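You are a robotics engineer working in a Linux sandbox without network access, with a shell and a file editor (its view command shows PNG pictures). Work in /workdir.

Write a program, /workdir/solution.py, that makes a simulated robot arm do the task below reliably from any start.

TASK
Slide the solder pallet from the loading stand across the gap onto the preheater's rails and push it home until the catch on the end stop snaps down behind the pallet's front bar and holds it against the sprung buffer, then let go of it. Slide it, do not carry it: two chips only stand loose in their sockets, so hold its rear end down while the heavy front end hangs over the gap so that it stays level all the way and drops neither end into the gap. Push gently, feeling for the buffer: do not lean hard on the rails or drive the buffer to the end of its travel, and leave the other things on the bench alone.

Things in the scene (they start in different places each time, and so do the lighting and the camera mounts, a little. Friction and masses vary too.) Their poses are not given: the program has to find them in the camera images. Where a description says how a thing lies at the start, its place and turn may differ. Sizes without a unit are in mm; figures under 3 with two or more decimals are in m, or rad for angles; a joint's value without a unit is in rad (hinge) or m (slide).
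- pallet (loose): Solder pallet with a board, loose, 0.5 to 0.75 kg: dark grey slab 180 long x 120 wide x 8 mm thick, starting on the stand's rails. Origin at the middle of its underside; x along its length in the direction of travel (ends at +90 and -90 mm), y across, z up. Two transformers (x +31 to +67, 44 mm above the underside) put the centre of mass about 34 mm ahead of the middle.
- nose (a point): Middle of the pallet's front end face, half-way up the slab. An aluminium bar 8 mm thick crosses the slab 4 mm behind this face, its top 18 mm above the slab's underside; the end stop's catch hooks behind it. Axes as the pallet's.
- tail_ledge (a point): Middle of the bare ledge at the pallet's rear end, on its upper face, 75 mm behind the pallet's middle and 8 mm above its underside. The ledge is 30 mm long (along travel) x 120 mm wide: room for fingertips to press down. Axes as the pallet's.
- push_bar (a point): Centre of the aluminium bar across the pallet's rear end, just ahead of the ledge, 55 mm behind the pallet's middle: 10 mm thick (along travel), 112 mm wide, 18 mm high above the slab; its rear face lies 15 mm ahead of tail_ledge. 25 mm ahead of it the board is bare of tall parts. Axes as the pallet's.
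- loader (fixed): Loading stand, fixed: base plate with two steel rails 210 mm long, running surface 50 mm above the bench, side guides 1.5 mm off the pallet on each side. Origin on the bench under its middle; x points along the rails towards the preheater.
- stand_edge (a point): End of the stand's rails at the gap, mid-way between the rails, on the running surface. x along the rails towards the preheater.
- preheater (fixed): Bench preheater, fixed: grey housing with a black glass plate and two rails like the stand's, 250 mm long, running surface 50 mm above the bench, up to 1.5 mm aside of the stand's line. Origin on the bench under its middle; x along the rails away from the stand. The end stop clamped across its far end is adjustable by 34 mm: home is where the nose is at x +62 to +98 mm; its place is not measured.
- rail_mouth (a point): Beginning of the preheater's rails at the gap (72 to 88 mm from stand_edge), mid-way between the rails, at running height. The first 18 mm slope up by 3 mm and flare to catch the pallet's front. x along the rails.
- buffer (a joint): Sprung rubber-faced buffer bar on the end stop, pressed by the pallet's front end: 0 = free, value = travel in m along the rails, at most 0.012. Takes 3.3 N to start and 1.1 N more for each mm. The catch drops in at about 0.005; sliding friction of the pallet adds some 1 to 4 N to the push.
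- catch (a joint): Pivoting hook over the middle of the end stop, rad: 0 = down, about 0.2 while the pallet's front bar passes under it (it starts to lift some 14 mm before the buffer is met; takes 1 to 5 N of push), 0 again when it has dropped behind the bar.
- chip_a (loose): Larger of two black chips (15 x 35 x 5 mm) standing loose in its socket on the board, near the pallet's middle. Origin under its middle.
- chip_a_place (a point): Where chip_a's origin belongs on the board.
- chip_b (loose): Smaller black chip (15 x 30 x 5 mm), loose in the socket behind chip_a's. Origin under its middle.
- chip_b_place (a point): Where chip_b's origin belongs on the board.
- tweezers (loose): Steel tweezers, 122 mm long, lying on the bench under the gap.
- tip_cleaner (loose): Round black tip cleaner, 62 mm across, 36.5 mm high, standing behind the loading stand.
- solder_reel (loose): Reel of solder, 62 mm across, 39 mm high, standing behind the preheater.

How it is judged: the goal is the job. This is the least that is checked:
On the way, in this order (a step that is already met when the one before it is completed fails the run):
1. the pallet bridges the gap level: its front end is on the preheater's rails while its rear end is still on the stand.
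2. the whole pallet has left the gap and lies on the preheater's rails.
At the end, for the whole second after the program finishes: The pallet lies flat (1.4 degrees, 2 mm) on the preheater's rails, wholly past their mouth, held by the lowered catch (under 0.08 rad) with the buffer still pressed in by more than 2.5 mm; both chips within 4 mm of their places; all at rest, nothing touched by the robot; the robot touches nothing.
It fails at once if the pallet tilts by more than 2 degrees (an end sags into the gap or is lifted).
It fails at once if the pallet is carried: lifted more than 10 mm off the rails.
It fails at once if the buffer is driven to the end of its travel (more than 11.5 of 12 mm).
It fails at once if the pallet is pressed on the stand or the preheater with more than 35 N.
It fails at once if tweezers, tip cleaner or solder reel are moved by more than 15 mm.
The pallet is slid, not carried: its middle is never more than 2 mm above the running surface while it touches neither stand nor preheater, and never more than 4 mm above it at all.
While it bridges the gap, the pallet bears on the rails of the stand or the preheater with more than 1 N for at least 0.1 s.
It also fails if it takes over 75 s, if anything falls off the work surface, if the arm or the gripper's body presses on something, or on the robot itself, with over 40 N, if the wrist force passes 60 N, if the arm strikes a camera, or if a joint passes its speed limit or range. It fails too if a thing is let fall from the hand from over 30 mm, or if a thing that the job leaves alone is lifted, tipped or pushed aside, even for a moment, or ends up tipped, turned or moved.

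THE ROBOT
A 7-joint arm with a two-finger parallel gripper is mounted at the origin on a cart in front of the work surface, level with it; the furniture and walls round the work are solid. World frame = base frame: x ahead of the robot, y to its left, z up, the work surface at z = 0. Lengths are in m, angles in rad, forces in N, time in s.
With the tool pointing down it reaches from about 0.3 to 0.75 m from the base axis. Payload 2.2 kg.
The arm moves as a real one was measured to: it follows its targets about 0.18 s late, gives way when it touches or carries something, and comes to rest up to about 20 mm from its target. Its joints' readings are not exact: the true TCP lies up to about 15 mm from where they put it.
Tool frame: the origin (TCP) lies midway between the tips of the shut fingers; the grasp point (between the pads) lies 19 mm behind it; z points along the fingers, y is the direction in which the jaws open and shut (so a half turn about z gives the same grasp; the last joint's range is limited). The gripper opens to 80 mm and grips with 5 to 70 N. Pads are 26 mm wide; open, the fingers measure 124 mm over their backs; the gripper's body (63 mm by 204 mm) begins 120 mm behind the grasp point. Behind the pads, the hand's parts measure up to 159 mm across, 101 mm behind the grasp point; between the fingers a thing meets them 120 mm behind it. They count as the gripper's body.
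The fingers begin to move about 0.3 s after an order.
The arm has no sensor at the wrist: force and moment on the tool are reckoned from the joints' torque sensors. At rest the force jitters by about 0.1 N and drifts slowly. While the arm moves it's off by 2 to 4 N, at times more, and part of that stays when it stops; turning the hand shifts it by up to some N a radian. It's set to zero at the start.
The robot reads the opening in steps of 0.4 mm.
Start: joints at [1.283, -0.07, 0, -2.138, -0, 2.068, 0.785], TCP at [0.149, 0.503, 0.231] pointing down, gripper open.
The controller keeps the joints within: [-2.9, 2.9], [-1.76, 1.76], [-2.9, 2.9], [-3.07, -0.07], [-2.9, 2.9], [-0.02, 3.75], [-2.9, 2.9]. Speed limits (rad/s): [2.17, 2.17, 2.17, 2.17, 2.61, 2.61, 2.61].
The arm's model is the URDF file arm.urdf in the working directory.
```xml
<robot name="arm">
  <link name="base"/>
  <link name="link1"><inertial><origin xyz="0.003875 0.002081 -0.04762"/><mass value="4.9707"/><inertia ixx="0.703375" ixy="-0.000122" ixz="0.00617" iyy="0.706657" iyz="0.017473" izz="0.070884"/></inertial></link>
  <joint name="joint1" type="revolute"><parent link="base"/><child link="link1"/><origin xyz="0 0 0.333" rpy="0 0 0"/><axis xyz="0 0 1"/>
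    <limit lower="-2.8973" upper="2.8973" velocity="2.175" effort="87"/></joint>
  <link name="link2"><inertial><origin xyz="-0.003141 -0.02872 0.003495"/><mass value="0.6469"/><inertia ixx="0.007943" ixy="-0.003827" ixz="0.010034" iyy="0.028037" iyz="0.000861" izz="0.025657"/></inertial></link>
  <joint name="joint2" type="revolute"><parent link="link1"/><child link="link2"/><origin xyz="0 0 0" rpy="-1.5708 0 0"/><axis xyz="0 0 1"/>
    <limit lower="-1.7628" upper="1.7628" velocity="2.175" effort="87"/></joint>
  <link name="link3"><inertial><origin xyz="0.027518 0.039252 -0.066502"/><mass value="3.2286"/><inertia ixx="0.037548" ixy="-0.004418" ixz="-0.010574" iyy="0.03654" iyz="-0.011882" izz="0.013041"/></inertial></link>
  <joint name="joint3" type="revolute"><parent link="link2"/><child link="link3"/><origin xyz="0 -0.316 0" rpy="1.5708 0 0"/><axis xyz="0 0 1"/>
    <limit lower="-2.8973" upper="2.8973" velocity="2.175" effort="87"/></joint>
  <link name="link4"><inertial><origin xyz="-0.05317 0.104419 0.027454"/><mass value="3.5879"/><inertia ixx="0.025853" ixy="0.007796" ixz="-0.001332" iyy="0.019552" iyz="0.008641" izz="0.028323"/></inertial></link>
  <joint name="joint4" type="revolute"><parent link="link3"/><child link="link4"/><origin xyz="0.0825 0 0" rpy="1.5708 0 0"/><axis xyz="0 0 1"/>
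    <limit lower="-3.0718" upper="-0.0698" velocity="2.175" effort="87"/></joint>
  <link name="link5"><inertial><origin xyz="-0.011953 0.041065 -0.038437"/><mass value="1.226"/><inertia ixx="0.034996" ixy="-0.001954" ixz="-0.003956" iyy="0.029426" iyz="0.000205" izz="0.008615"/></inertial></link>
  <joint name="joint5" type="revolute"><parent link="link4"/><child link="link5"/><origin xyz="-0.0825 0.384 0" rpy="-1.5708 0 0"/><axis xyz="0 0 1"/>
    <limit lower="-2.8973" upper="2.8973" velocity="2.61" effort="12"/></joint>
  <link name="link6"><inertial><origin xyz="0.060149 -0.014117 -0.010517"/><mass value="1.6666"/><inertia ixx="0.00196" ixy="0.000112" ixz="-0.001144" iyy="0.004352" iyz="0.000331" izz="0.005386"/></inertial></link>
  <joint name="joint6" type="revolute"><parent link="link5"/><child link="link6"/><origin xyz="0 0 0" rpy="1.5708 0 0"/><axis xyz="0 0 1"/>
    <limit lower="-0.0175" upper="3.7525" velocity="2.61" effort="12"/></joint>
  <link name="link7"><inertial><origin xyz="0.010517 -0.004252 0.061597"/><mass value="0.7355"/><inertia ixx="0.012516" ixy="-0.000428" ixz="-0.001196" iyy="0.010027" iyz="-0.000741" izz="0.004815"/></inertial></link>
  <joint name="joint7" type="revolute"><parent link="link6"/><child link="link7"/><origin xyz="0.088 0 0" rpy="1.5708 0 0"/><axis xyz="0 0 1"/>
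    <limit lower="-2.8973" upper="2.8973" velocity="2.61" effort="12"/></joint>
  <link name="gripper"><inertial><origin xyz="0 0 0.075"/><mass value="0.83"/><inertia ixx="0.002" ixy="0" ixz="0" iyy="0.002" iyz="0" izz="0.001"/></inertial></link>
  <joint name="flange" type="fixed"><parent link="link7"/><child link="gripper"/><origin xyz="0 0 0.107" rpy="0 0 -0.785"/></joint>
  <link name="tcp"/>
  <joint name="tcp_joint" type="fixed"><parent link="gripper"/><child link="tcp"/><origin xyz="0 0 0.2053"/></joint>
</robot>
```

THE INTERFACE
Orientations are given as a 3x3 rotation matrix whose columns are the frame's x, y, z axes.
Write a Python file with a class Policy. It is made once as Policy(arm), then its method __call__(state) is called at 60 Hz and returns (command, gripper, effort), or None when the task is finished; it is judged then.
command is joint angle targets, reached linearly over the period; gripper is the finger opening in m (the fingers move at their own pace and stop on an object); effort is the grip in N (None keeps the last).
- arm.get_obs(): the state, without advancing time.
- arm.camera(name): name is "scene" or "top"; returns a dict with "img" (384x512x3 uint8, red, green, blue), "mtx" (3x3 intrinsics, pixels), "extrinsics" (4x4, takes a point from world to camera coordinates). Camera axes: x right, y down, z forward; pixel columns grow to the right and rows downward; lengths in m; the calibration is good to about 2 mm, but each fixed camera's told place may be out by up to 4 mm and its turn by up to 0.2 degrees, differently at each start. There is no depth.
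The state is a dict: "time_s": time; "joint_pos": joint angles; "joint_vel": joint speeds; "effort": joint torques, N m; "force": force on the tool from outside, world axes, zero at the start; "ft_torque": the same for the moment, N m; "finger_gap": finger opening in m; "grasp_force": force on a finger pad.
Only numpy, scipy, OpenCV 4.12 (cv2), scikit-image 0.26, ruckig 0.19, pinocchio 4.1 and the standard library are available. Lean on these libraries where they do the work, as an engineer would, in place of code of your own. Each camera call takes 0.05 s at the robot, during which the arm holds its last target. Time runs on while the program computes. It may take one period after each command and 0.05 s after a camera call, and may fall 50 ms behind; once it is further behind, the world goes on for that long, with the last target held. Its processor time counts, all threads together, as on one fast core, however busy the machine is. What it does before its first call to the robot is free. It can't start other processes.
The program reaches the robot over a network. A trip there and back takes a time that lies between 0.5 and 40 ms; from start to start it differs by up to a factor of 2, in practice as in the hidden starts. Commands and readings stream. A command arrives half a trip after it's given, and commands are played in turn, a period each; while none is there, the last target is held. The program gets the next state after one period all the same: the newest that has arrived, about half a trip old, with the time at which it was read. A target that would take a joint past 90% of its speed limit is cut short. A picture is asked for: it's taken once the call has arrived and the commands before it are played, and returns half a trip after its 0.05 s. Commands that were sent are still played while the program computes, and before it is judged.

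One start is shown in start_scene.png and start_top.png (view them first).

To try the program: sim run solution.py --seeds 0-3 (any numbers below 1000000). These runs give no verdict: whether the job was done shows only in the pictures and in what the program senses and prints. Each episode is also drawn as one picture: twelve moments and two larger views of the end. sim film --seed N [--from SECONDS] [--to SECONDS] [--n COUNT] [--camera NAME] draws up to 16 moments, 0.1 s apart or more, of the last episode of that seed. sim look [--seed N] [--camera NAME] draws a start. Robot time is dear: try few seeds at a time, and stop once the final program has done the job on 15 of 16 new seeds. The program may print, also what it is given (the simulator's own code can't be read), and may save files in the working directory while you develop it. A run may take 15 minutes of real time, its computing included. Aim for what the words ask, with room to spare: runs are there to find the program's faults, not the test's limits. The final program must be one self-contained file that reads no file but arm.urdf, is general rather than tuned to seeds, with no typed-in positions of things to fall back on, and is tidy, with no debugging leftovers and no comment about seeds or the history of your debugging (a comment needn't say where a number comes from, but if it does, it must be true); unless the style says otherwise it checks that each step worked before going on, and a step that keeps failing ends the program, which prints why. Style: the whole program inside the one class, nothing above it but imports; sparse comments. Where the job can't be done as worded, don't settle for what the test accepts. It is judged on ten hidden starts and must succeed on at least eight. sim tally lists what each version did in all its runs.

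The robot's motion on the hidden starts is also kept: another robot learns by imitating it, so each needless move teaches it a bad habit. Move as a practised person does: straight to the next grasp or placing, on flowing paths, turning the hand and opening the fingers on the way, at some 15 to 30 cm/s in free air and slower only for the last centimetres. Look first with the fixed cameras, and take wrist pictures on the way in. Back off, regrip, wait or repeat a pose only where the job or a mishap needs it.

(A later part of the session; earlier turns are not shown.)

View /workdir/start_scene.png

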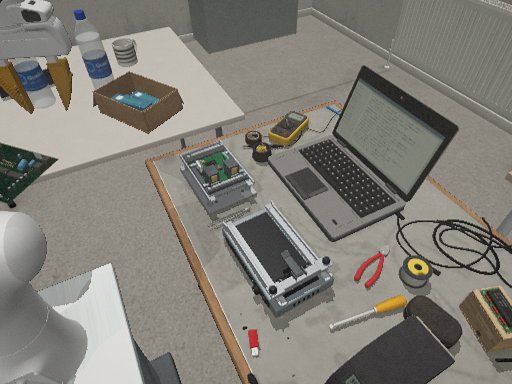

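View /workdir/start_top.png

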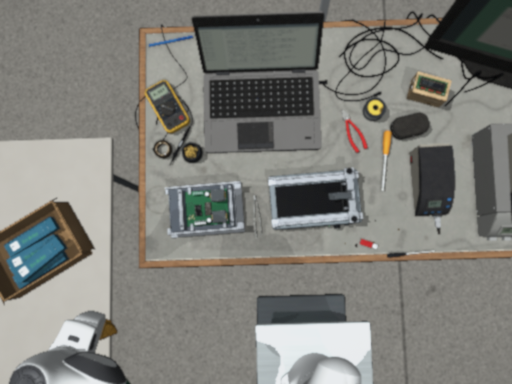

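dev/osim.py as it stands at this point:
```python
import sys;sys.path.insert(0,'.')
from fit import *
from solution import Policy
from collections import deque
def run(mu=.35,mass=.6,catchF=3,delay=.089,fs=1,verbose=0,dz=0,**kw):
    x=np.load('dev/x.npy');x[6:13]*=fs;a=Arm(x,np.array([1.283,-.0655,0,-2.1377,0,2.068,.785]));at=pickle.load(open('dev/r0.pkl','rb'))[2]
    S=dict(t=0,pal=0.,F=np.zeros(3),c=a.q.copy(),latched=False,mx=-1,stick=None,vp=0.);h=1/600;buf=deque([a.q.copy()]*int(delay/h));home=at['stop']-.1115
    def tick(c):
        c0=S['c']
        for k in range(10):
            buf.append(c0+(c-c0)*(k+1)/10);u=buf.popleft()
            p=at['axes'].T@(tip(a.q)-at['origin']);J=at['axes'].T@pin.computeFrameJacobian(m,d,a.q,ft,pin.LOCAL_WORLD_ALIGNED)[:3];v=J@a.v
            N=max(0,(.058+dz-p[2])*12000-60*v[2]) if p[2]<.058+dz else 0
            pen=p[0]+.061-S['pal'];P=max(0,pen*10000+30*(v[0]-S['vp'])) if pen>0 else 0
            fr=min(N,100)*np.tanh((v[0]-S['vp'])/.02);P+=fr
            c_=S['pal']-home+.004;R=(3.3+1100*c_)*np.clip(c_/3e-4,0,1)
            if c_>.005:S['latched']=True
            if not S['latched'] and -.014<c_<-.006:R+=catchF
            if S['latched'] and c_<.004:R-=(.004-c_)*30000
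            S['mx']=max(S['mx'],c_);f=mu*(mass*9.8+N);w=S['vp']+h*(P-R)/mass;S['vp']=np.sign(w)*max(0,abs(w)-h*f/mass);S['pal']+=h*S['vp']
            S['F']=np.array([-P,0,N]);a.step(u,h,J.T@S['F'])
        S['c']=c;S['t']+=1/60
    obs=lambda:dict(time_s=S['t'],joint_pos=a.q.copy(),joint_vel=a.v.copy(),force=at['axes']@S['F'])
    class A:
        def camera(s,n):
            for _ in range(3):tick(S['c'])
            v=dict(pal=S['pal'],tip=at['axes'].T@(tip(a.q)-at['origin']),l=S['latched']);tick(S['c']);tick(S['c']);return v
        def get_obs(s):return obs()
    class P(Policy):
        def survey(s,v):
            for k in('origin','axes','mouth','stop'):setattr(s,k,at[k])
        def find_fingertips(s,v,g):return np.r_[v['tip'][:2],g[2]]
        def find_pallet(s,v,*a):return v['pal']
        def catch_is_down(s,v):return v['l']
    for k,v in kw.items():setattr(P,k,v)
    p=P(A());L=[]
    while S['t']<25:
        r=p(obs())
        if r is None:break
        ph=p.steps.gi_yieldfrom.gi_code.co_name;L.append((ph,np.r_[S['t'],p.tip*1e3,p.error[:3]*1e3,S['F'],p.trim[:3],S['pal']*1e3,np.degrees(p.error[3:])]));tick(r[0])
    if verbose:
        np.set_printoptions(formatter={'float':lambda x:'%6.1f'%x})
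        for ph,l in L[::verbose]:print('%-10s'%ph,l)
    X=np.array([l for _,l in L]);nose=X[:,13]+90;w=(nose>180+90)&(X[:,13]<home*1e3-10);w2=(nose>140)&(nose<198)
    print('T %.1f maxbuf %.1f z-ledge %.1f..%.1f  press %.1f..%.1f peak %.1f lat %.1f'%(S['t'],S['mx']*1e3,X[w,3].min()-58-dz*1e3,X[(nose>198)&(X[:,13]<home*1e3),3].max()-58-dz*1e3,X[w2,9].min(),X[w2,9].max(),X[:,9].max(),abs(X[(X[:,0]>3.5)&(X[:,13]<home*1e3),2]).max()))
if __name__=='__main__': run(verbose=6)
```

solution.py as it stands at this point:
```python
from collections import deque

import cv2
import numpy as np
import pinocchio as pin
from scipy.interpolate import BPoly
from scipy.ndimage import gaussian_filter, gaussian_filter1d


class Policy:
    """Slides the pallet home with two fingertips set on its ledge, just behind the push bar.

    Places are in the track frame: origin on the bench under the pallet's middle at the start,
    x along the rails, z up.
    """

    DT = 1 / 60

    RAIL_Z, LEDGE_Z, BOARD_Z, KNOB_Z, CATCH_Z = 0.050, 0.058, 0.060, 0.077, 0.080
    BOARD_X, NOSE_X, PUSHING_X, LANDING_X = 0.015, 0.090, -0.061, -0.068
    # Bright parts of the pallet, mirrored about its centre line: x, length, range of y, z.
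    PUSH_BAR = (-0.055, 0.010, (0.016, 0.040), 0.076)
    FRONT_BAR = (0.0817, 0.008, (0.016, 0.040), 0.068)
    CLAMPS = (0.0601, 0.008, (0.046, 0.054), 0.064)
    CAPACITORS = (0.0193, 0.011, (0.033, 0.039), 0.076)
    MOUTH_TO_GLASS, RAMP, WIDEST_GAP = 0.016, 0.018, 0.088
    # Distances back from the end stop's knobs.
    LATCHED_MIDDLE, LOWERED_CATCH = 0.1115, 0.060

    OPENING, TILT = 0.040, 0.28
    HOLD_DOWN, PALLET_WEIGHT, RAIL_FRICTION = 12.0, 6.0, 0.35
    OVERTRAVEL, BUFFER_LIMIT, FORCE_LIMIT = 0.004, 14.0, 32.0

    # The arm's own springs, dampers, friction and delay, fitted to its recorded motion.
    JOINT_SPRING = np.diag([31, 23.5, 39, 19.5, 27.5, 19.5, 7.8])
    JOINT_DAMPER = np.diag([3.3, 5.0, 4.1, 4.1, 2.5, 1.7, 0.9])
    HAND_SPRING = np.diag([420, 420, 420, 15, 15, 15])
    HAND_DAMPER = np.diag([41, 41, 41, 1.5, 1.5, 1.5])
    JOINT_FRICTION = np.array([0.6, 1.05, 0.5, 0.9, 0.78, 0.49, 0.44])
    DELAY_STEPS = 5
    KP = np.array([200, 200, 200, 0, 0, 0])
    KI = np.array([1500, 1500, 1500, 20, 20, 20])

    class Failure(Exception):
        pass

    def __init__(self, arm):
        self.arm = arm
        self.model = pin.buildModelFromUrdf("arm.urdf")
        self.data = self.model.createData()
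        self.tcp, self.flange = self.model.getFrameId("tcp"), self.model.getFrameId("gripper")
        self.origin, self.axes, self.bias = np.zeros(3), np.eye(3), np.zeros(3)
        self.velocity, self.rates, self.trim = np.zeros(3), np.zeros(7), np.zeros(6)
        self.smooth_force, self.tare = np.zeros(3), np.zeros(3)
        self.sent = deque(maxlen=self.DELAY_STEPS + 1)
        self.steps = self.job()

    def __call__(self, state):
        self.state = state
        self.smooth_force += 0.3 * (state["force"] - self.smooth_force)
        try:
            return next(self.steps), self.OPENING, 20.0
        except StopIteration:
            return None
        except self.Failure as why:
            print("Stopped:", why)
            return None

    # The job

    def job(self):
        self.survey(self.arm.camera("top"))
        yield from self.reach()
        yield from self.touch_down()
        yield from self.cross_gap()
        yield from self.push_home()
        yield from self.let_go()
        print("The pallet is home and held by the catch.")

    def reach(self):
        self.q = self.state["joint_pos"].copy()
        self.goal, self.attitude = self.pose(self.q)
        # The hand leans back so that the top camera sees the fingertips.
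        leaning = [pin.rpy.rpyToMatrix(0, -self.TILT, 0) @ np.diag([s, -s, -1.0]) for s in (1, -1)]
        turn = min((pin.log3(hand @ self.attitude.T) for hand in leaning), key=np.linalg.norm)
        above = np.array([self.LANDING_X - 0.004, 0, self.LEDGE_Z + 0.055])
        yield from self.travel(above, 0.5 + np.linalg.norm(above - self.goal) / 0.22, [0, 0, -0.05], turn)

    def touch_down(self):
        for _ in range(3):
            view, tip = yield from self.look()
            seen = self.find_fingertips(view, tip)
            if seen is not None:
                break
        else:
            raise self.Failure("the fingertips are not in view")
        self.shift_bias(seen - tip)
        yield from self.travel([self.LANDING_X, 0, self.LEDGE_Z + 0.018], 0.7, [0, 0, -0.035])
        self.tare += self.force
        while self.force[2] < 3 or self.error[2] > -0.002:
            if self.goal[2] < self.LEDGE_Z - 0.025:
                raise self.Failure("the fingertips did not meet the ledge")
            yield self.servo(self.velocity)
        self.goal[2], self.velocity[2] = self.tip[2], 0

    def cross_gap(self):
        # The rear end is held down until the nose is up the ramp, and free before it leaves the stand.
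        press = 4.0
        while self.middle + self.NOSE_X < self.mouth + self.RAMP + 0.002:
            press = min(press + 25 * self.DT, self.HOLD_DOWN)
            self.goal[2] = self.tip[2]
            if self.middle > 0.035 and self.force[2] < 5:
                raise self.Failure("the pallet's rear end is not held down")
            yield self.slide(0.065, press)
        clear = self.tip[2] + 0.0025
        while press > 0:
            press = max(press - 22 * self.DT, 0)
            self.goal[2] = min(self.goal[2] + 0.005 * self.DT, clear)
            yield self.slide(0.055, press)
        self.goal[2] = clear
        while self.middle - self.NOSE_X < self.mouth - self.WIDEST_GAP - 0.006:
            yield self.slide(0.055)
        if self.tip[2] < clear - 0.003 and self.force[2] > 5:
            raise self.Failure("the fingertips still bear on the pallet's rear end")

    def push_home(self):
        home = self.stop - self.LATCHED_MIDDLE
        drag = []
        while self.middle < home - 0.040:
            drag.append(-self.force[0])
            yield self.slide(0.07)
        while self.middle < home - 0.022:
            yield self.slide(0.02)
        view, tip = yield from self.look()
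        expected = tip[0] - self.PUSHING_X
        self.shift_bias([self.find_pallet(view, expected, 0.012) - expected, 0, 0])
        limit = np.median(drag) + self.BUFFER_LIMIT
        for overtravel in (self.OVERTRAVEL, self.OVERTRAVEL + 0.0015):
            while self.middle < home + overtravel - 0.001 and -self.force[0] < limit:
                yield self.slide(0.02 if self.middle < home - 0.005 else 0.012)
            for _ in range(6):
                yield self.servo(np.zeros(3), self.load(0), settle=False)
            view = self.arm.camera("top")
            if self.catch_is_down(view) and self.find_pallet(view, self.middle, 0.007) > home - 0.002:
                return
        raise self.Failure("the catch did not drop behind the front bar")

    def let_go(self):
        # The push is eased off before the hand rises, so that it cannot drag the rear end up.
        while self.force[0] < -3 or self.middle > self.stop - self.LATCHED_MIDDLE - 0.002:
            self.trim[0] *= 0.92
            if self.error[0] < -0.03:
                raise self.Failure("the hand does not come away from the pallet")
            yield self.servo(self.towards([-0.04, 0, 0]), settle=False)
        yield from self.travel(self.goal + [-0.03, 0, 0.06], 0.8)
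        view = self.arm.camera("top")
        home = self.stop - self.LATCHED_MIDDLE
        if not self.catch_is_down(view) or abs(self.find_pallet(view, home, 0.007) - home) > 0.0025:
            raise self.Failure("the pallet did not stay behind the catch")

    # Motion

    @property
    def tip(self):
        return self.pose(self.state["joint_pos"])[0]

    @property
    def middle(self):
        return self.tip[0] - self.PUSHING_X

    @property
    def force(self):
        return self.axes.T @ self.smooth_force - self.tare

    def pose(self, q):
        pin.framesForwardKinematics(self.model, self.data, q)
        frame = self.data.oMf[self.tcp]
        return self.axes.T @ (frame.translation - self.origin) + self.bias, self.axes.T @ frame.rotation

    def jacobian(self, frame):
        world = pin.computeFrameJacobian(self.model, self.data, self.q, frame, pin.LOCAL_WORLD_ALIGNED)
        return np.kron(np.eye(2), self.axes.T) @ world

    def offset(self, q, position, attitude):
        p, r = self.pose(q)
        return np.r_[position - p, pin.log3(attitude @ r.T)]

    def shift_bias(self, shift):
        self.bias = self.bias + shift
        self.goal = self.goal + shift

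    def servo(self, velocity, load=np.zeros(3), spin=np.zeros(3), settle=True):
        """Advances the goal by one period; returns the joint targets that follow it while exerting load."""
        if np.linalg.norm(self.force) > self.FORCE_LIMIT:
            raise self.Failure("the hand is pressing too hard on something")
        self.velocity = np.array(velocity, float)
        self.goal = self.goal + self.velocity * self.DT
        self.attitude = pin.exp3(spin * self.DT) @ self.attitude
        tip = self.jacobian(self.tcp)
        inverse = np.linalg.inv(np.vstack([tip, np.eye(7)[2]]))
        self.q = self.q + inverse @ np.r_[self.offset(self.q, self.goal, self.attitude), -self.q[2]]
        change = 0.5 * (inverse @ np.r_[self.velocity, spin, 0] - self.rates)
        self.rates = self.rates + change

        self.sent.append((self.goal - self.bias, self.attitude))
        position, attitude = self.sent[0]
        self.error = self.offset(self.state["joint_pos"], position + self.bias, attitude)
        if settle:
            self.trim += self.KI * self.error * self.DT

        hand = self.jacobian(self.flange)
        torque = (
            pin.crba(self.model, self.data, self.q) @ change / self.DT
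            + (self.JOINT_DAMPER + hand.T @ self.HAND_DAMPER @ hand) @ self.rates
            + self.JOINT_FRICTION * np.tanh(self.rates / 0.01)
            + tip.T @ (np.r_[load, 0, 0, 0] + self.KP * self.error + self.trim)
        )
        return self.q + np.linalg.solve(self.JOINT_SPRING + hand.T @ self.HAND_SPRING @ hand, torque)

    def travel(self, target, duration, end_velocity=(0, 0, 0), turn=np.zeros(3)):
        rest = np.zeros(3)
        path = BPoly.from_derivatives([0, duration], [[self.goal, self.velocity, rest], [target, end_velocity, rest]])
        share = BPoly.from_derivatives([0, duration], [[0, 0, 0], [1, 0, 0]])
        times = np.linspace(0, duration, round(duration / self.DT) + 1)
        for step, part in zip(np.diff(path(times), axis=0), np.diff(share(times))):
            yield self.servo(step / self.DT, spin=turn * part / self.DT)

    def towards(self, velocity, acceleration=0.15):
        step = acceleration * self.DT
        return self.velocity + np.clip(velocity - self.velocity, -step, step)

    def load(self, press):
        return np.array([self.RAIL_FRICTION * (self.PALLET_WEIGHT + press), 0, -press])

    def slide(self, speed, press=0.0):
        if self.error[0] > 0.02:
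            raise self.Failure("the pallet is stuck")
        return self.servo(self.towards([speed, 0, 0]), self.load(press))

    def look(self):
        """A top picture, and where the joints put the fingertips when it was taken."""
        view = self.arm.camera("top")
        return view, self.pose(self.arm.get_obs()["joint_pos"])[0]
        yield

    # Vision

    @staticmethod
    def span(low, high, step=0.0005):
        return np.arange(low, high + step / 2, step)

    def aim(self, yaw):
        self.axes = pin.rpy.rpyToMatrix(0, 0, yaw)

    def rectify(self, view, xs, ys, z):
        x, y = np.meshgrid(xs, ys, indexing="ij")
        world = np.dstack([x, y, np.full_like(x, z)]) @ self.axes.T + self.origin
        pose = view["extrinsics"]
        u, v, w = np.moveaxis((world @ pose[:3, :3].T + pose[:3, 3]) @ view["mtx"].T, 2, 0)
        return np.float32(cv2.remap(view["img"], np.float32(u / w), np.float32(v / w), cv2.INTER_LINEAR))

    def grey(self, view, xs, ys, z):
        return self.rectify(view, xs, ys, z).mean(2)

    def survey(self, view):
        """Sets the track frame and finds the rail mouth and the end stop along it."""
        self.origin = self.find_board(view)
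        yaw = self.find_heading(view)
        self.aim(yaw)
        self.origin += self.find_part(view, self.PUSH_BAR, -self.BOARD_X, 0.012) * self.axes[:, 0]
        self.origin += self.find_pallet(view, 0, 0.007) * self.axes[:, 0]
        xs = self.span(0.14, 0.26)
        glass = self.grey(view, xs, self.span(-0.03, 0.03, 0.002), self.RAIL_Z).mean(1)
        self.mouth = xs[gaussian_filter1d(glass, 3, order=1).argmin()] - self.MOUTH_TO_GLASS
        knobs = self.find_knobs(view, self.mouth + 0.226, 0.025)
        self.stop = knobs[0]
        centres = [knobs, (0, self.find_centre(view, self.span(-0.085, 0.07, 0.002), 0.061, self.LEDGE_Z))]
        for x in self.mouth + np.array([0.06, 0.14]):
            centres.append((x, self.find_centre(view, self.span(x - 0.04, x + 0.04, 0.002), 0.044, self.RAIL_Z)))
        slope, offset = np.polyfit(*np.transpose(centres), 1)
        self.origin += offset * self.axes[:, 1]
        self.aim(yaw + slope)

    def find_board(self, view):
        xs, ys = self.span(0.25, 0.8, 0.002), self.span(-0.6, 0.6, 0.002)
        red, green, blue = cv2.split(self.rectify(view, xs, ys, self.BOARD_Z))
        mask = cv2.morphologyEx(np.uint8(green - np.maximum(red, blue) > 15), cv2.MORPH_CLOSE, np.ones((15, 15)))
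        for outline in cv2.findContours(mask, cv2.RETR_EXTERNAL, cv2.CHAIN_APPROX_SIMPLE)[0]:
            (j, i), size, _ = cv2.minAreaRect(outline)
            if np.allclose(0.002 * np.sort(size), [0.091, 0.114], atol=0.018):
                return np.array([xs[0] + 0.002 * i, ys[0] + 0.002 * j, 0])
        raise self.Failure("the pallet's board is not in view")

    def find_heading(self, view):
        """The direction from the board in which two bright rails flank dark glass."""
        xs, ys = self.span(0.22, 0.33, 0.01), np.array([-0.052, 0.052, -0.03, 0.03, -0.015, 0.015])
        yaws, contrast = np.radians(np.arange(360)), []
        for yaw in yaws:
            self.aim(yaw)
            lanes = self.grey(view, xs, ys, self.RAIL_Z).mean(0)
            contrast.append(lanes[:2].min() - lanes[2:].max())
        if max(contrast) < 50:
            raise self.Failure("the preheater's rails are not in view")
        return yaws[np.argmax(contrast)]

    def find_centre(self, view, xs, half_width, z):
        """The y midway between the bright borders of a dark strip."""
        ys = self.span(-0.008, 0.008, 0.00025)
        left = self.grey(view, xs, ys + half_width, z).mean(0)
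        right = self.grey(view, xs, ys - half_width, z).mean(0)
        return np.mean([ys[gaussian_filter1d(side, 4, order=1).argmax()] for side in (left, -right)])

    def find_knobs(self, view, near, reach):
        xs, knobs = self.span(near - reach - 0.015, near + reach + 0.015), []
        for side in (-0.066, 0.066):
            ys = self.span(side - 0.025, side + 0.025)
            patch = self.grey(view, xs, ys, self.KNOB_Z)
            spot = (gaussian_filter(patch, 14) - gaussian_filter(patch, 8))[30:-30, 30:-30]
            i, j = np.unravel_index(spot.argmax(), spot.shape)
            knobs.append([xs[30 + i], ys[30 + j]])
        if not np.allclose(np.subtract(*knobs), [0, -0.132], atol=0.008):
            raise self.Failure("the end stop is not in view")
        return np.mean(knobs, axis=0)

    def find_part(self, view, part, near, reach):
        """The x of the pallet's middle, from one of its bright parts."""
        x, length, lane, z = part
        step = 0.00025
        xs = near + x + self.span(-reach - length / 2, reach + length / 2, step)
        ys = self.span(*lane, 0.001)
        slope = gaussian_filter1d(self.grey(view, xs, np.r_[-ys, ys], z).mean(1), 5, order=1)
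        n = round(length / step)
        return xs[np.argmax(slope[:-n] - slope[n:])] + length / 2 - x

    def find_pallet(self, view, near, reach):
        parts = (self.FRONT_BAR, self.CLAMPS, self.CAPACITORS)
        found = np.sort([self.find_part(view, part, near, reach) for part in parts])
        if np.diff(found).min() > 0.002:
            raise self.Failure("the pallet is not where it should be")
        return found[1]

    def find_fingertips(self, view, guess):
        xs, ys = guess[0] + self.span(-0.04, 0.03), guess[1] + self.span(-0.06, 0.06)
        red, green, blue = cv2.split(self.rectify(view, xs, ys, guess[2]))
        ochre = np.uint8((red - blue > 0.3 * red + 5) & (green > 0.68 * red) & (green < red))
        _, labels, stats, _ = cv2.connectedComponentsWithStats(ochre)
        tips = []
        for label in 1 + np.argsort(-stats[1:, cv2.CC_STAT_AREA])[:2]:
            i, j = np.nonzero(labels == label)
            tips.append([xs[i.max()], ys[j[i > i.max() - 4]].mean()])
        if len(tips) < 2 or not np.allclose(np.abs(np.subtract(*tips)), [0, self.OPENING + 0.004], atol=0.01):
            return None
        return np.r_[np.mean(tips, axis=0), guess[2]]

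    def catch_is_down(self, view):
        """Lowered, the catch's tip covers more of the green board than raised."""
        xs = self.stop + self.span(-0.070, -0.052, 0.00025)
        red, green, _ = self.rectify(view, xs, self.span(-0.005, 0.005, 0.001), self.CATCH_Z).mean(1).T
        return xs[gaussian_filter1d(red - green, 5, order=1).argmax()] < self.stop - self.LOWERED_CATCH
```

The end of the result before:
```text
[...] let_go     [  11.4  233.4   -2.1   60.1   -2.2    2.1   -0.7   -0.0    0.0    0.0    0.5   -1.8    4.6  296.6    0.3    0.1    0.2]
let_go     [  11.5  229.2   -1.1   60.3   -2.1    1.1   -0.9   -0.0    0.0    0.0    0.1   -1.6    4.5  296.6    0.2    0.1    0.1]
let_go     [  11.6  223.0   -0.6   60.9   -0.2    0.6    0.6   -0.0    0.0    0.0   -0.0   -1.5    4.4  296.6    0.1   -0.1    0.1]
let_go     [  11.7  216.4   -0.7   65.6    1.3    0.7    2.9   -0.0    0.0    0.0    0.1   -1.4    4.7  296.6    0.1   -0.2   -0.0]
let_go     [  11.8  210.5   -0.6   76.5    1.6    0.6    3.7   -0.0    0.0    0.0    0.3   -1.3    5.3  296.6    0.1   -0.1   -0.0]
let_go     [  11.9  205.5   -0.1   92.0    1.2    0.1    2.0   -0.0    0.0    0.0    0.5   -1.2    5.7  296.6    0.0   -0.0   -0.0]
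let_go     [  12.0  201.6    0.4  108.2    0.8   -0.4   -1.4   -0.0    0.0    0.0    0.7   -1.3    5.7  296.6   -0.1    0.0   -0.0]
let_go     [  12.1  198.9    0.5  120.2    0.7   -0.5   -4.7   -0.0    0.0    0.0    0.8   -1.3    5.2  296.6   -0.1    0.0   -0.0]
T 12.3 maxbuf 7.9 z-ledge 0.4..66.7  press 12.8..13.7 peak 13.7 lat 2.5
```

```bash
cd /workdir; python - <<'E'
s=open('solution.py').read()
a=s.index('    def look(self):');b=s.index('    # Vision')
s=s[:a]+'''    def look(self):
        """A top picture taken on the move, and where the joints put the fingertips at that moment."""
        before, start = self.tip, self.state["time_s"]
        view = self.arm.camera("top")
        self.state = self.arm.get_obs()
        for _ in range(round((self.state["time_s"] - start) / self.DT)):
            self.servo(self.velocity, settle=False)
        return view, (before + self.tip) / 2

'''+s[b:]
s=s.replace("yield from self.look()","self.look()")
s=s.replace('''                break
        else:''','''                break
            yield self.servo(self.velocity)
        else:''')
a=s.index('    def push_home');b=s.index('    # Motion')
s=s[:a]+'''    def push_home(self):
        drag = []
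        while self.middle < self.home - 0.045:
            drag.append(-self.force[0])
            yield self.slide(0.07)
        while self.middle < self.home - 0.026:
            yield self.slide(0.025)
        view, tip = self.look()
        expected = tip[0] - self.PUSHING_X
        self.shift_bias([self.find_pallet(view, expected, 0.012) - expected, 0, 0])
        # The push ends when the buffer is felt to be well in, or has been given its travel.
        for extra in (0, 0.0015):
            depth = self.home + self.OVERTRAVEL + extra
            limit = np.median(drag) + self.buffer_force(depth + 0.0015)
            while self.middle < depth - 0.001 and -self.force[0] < limit:
                yield self.slide(0.025 if self.middle < self.home - 0.006 else 0.012)
            for _ in range(6):
                yield self.servo(np.zeros(3), self.load(), settle=False)
            view, _ = self.look()
            if self.catch_is_down(view) and self.find_pallet(view, self.middle, 0.007) > self.home - 0.002:
                return
        raise self.Failure("the catch did not drop behind the front bar")

    def let_go(self):
        # The push is eased off before the hand rises, so that it cannot drag the rear end up.
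        while self.middle > self.home - 0.002:
            if self.error[0] < -0.02:
                raise self.Failure("the hand does not come away from the pallet")
            self.trim[0] *= 0.92
            yield self.servo(self.towards([-0.04, 0, 0]), 0.7 * self.load(), settle=False)
        yield from self.travel(self.goal + [-0.035, 0, 0.055], 0.8)
        view, _ = self.look()
        if not self.catch_is_down(view) or abs(self.find_pallet(view, self.home, 0.007) - self.home) > 0.0025:
            raise self.Failure("the pallet did not stay behind the catch")

'''+s[b:]
s=s.replace('''    def load(self, press):
        return np.array([self.RAIL_FRICTION * (self.PALLET_WEIGHT + press), 0, -press])
''','''    def buffer_force(self, middle):
        travel = max(middle - self.home + self.LATCHED_TRAVEL, 0)
        return 3.3 * min(travel / 0.002, 1) + 1100 * travel

    def load(self, press=0.0):
        push = self.RAIL_FRICTION * (self.PALLET_WEIGHT + press) + self.buffer_force(self.goal[0] - self.PUSHING_X)
        return np.array([push, 0, -press])
''')
s=s.replace("OVERTRAVEL, BUFFER_LIMIT, FORCE_LIMIT = 0.004, 14.0, 32.0","LATCHED_TRAVEL, OVERTRAVEL, FORCE_LIMIT = 0.004, 0.004, 32.0")
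s=s.replace("        self.stop = knobs[0]\n","        self.stop, self.home = knobs[0], knobs[0] - self.LATCHED_MIDDLE\n")
open('solution.py','w').write(s)
s=open('dev/osim.py').read()
s=s.replace("setattr(s,k,at[k])","setattr(s,k,at[k])\n            s.home=home").replace("(X[:,13]<home*1e3),3]","(X[:,13]<home*1e3-1),3]")
s=s.replace("if __name__=='__main__': run(verbose=6)","""if __name__=='__main__':
    run(verbose=6)
    for k in(dict(mu=.2,mass=.5,catchF=5),dict(mu=.5,mass=.75,catchF=5),dict(mu=.2,mass=.5,catchF=1),dict(delay=.12),dict(delay=.06),dict(fs=.7),dict(fs=1.3),dict(dz=.013),dict(dz=-.013)): print(k);run(**k)""")
open('dev/osim.py','w').write(s)
E
OMP_NUM_THREADS=1 python dev/osim.py | sed -n '24,42p;78,200p'
```

```text
reach      [   2.3  -72.1    0.2  121.3   -0.3   -1.4    0.2   -0.0    0.0    0.0    0.6    0.2    2.1    0.0    0.0    0.3   -0.2]
touch_down [   2.5  -72.3    0.8  112.3    0.2   -0.7   -0.1   -0.0    0.0    0.0    0.6    0.1    2.1    0.0    0.1    0.3   -0.2]
touch_down [   2.6  -72.0    0.0  107.8   -0.1    0.0   -0.7   -0.0    0.0    0.0    0.6    0.0    2.1    0.0    0.2    0.3   -0.1]
touch_down [   2.7  -72.1   -0.3  103.2    0.2    0.4   -1.1   -0.0    0.0    0.0    0.6    0.1    1.9    0.0    0.1    0.2   -0.1]
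touch_down [   2.8  -71.9   -0.7   97.4    0.7    0.7   -0.6   -0.0    0.0    0.0    0.7    0.2    1.8    0.0    0.2    0.1   -0.1]
touch_down [   2.9  -70.8   -0.6   91.2    0.6    0.6    0.4   -0.0    0.0    0.0    0.8    0.3    1.8    0.0    0.2    0.1   -0.1]
touch_down [   3.0  -69.1   -0.1   85.6   -0.0    0.1    1.1   -0.0    0.0    0.0    0.8    0.3    1.9    0.0    0.2    0.2   -0.1]
touch_down [   3.1  -67.8    0.4   80.9   -0.5   -0.4    1.4   -0.0    0.0    0.0    0.8    0.3    2.1    0.0    0.2    0.2   -0.1]
touch_down [   3.2  -67.6    0.4   77.3   -0.5   -0.4    1.1   -0.0    0.0    0.0    0.7    0.2    2.3    0.0    0.2    0.1   -0.1]
touch_down [   3.3  -67.9    0.4   74.4   -0.1   -0.4    0.4   -0.0    0.0    0.0    0.7    0.2    2.4    0.0    0.1    0.1   -0.1]
touch_down [   3.4  -68.2    0.4   71.6    0.2   -0.4   -0.3   -0.0    0.0    0.0    0.7    0.1    2.4    0.0    0.1    0.0   -0.0]
touch_down [   3.5  -68.3    0.2   68.3    0.3   -0.2   -0.5   -0.0    0.0    0.0    0.7    0.1    2.3    0.0    0.1    0.0   -0.0]
touch_down [   3.6  -68.3   -0.1   64.6    0.3    0.1   -0.3   -0.0    0.0    0.0    0.7    0.1    2.3    0.0    0.2    0.0    0.0]
touch_down [   3.7  -68.3   -0.3   60.7    0.3    0.3    0.1   -0.0    0.0    0.0    0.8    0.1    2.3    0.0    0.2    0.0    0.0]
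touch_down [   3.8  -68.4   -0.3   57.3    0.4    0.3    0.0   -0.6    0.0    9.1    0.8    0.1    2.3    0.0    0.2    0.1    0.0]
cross_gap  [   3.9  -68.4    1.0   57.6    0.4   -1.0   -3.8    0.0    0.0    4.8    0.9    0.1    2.0    0.0   -0.0    0.1   -0.0]
cross_gap  [   4.0  -68.3    1.3   57.5    0.5   -1.3    0.1   -1.6    0.0    5.4    1.0   -0.1    1.6    0.0   -0.1    0.1   -0.0]
cross_gap  [   4.1  -66.8    1.0   57.3    0.7   -1.0    0.3   -5.2    0.0    8.7    1.0   -0.3    1.6    0.2   -0.0    0.1    0.1]
cross_gap  [   4.2  -64.0   -0.1   57.1    1.0    0.1    0.2   -6.0    0.0   11.0    1.2   -0.4    1.6    1.6    0.1    0.2    0.1]
push_home  [   7.8  159.6    0.2   59.2   -0.1   -0.2    0.2   -2.1    0.0    0.0    1.4   -0.6    3.5  220.5    0.1    0.2    0.0]
push_home  [   7.9  166.3    0.2   59.2    0.2   -0.2    0.2   -2.1    0.0    0.0    1.4   -0.7    3.5  227.2    0.1    0.1    0.0]
push_home  [   8.0  173.2    0.1   59.2    0.3   -0.2    0.2   -2.1    0.0    0.0    1.5   -0.7    3.6  234.0    0.1    0.1    0.0]
push_home  [   8.1  180.2    0.1   59.2    0.2   -0.1    0.2   -2.1    0.0    0.0    1.5   -0.7    3.6  241.1    0.1    0.1    0.0]
push_home  [   8.2  187.4    0.0   59.2    0.0   -0.0    0.2   -2.1    0.0    0.0    1.5   -0.7    3.6  248.3    0.1    0.1    0.0]
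push_home  [   8.3  194.5    0.1   59.2   -0.1   -0.1    0.2   -2.1    0.0    0.0    1.5   -0.7    3.6  255.4    0.1    0.1    0.0]
push_home  [   8.4  201.4    0.1   59.2   -0.6   -0.1    0.2   -2.0    0.0    0.0    1.5   -0.8    3.7  262.3    0.1    0.1    0.0]
push_home  [   8.5  206.9    0.2   59.2   -1.2   -0.2    0.1   -1.9    0.0    0.0    1.3   -0.8    3.7  267.8    0.1    0.1    0.0]
push_home  [   8.7  212.0    0.3   59.2   -0.6   -0.3    0.1   -2.0    0.0    0.0    1.2   -0.8    3.7  272.7    0.1    0.0    0.0]
push_home  [   8.8  213.1    0.3   59.2    0.8   -0.3    0.1   -2.2    0.0    0.0    1.2   -0.8    3.7  273.7    0.0   -0.0    0.0]
push_home  [   8.9  215.0    0.1   59.2    1.4   -0.1    0.2   -2.2    0.0    0.0    1.4   -0.9    3.8  275.7    0.1   -0.0    0.0]
push_home  [   9.0  218.3   -0.1   59.1    0.5    0.1    0.3   -3.4    0.0    0.0    1.5   -0.9    3.8  278.9    0.1    0.0    0.0]
push_home  [   9.1  218.8    1.3   59.1    2.5   -1.3    0.3   -4.8    0.0    0.0    1.7   -1.0    3.8  279.2   -0.2   -0.2   -0.0]
push_home  [   9.2  219.2    1.5   59.2    4.7   -1.5    0.1   -5.2    0.0    0.0    2.3   -1.2    3.9  279.5   -0.2   -0.3   -0.1]
push_home  [   9.3  221.1    0.7   59.1    5.2   -0.7    0.3   -5.2    0.0    0.0    3.1   -1.4    3.9  281.5   -0.2   -0.3   -0.1]
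push_home  [   9.4  225.1   -0.4   58.7    3.8    0.4    0.6   -5.1    0.0    0.0    3.8   -1.4    4.0  285.5    0.0   -0.2   -0.0]
push_home  [   9.5  231.8   -0.7   58.5   -0.4    0.7    0.8   -2.0    0.0    0.0    4.0   -1.3    4.1  292.5    0.1    0.1   -0.0]
push_home  [   9.6  235.8   -0.1   58.5   -2.2    0.1    0.8   -8.6    0.0    0.0    3.7   -1.2    4.2  295.8    0.0    0.1    0.1]
push_home  [   9.7  236.5    0.2   59.0   -1.6   -0.2    0.4   -9.4    0.0    0.0    3.4   -1.2    4.3  296.4    0.0    0.0    0.0]
push_home  [   9.8  237.5    0.3   59.0   -1.4   -0.3    0.4  -10.4    0.0    0.0    3.2   -1.2    4.4  297.3    0.0    0.0    0.1]
push_home  [   9.9  238.9    0.1   58.8   -1.7   -0.1    0.5  -11.8    0.0    0.0    3.0   -1.3    4.4  298.7    0.1    0.1    0.2]
let_go     [  10.0  240.2    0.1   58.8   -2.2   -0.1    0.6  -12.9    0.0    0.0    2.8   -1.3    4.4  299.8    0.1    0.1    0.2]
let_go     [  10.1  240.2    0.1   58.8   -2.3   -0.1    0.6  -12.8    0.0    0.0    1.7   -1.3    4.4  299.8    0.1    0.1    0.2]
let_go     [  10.2  238.8   -0.1   58.9   -2.2    0.1    0.5   -8.0    0.0    0.0    1.0   -1.3    4.4  298.9    0.1    0.1    0.0]
let_go     [  10.3  236.2   -0.4   59.5   -2.6    0.4   -0.1   -5.0    0.0    0.0    0.6   -1.3    4.4  296.6    0.1    0.2    0.0]
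let_go     [  10.4  234.9   -1.6   60.2   -5.2    1.6   -0.8   -0.0    0.0    0.0    0.4   -1.3    4.4  296.6    0.4    0.4    0.1]
let_go     [  10.5  229.9   -0.7   60.5   -4.2    0.7   -1.1   -0.0    0.0    0.0   -0.2   -1.1    4.3  296.6    0.2    0.3    0.1]
let_go     [  10.6  222.5   -0.0   60.7   -1.0    0.0   -0.5   -0.0    0.0    0.0   -0.6   -1.1    4.1  296.6    0.1   -0.0    0.1]
let_go     [  10.7  213.7    0.5   63.4    2.5   -0.5    1.6   -0.0    0.0    0.0   -0.4   -1.2    4.2  296.6   -0.1   -0.3   -0.1]
let_go     [  10.8  206.6    0.1   71.1    3.3   -0.1    3.4   -0.0    0.0    0.0    0.0   -1.2    4.7  296.6   -0.1   -0.3   -0.1]
let_go     [  10.9  201.2   -0.2   83.9    2.0    0.2    3.0   -0.0    0.0    0.0    0.4   -1.2    5.2  296.6   -0.0   -0.1   -0.1]
let_go     [  11.0  196.6    0.1   98.7    0.7   -0.1    0.5   -0.0    0.0    0.0    0.6   -1.2    5.4  296.6   -0.0   -0.0   -0.0]
let_go     [  11.1  192.8    0.6  111.5    0.4   -0.6   -2.9   -0.0    0.0    0.0    0.7   -1.2    5.2  296.6   -0.1    0.0   -0.0]
let_go     [  11.2  190.3    0.5  118.6    0.8   -0.5   -5.1   -0.0    0.0    0.0    0.8   -1.3    4.5  296.6   -0.1   -0.0    0.0]
T 11.4 maxbuf 7.1 z-ledge 0.7..1.2  press 12.8..13.6 peak 13.6 lat 1.7
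{'mu': 0.2, 'mass': 0.5, 'catchF': 5}
The pallet is home and held by the catch.
T 11.0 maxbuf 8.2 z-ledge 0.5..1.2  press 12.8..13.6 peak 13.6 lat 2.2
{'mu': 0.5, 'mass': 0.75, 'catchF': 5}
The pallet is home and held by the catch.
T 11.0 maxbuf 8.5 z-ledge 0.5..1.3  press 12.9..13.9 peak 13.9 lat 1.7
{'mu': 0.2, 'mass': 0.5, 'catchF': 1}
The pallet is home and held by the catch.
T 11.5 maxbuf 7.0 z-ledge 1.0..1.3  press 12.8..13.6 peak 13.6 lat 1.6
{'delay': 0.12}
The pallet is home and held by the catch.
T 11.4 maxbuf 7.3 z-ledge 0.3..1.2  press 13.5..14.6 peak 14.6 lat 1.8
{'delay': 0.06}
The pallet is home and held by the catch.
T 11.3 maxbuf 6.8 z-ledge 0.8..1.3  press 12.2..13.0 peak 13.1 lat 1.6
{'fs': 0.7}
The pallet is home and held by the catch.
T 11.4 maxbuf 7.1 z-ledge 0.8..2.2  press 12.0..12.5 peak 12.6 lat 2.1
{'fs': 1.3}
The pallet is home and held by the catch.
T 11.3 maxbuf 7.0 z-ledge -0.0..1.1  press 13.5..14.8 peak 14.8 lat 1.8
{'dz': 0.013}
The pallet is home and held by the catch.
T 11.0 maxbuf 7.1 z-ledge 0.7..1.3  press 12.6..13.5 peak 13.5 lat 1.7
{'dz': -0.013}
The pallet is home and held by the catch.
T 11.7 maxbuf 7.1 z-ledge 0.7..1.2  press 12.7..13.5 peak 13.5 lat 1.9
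```

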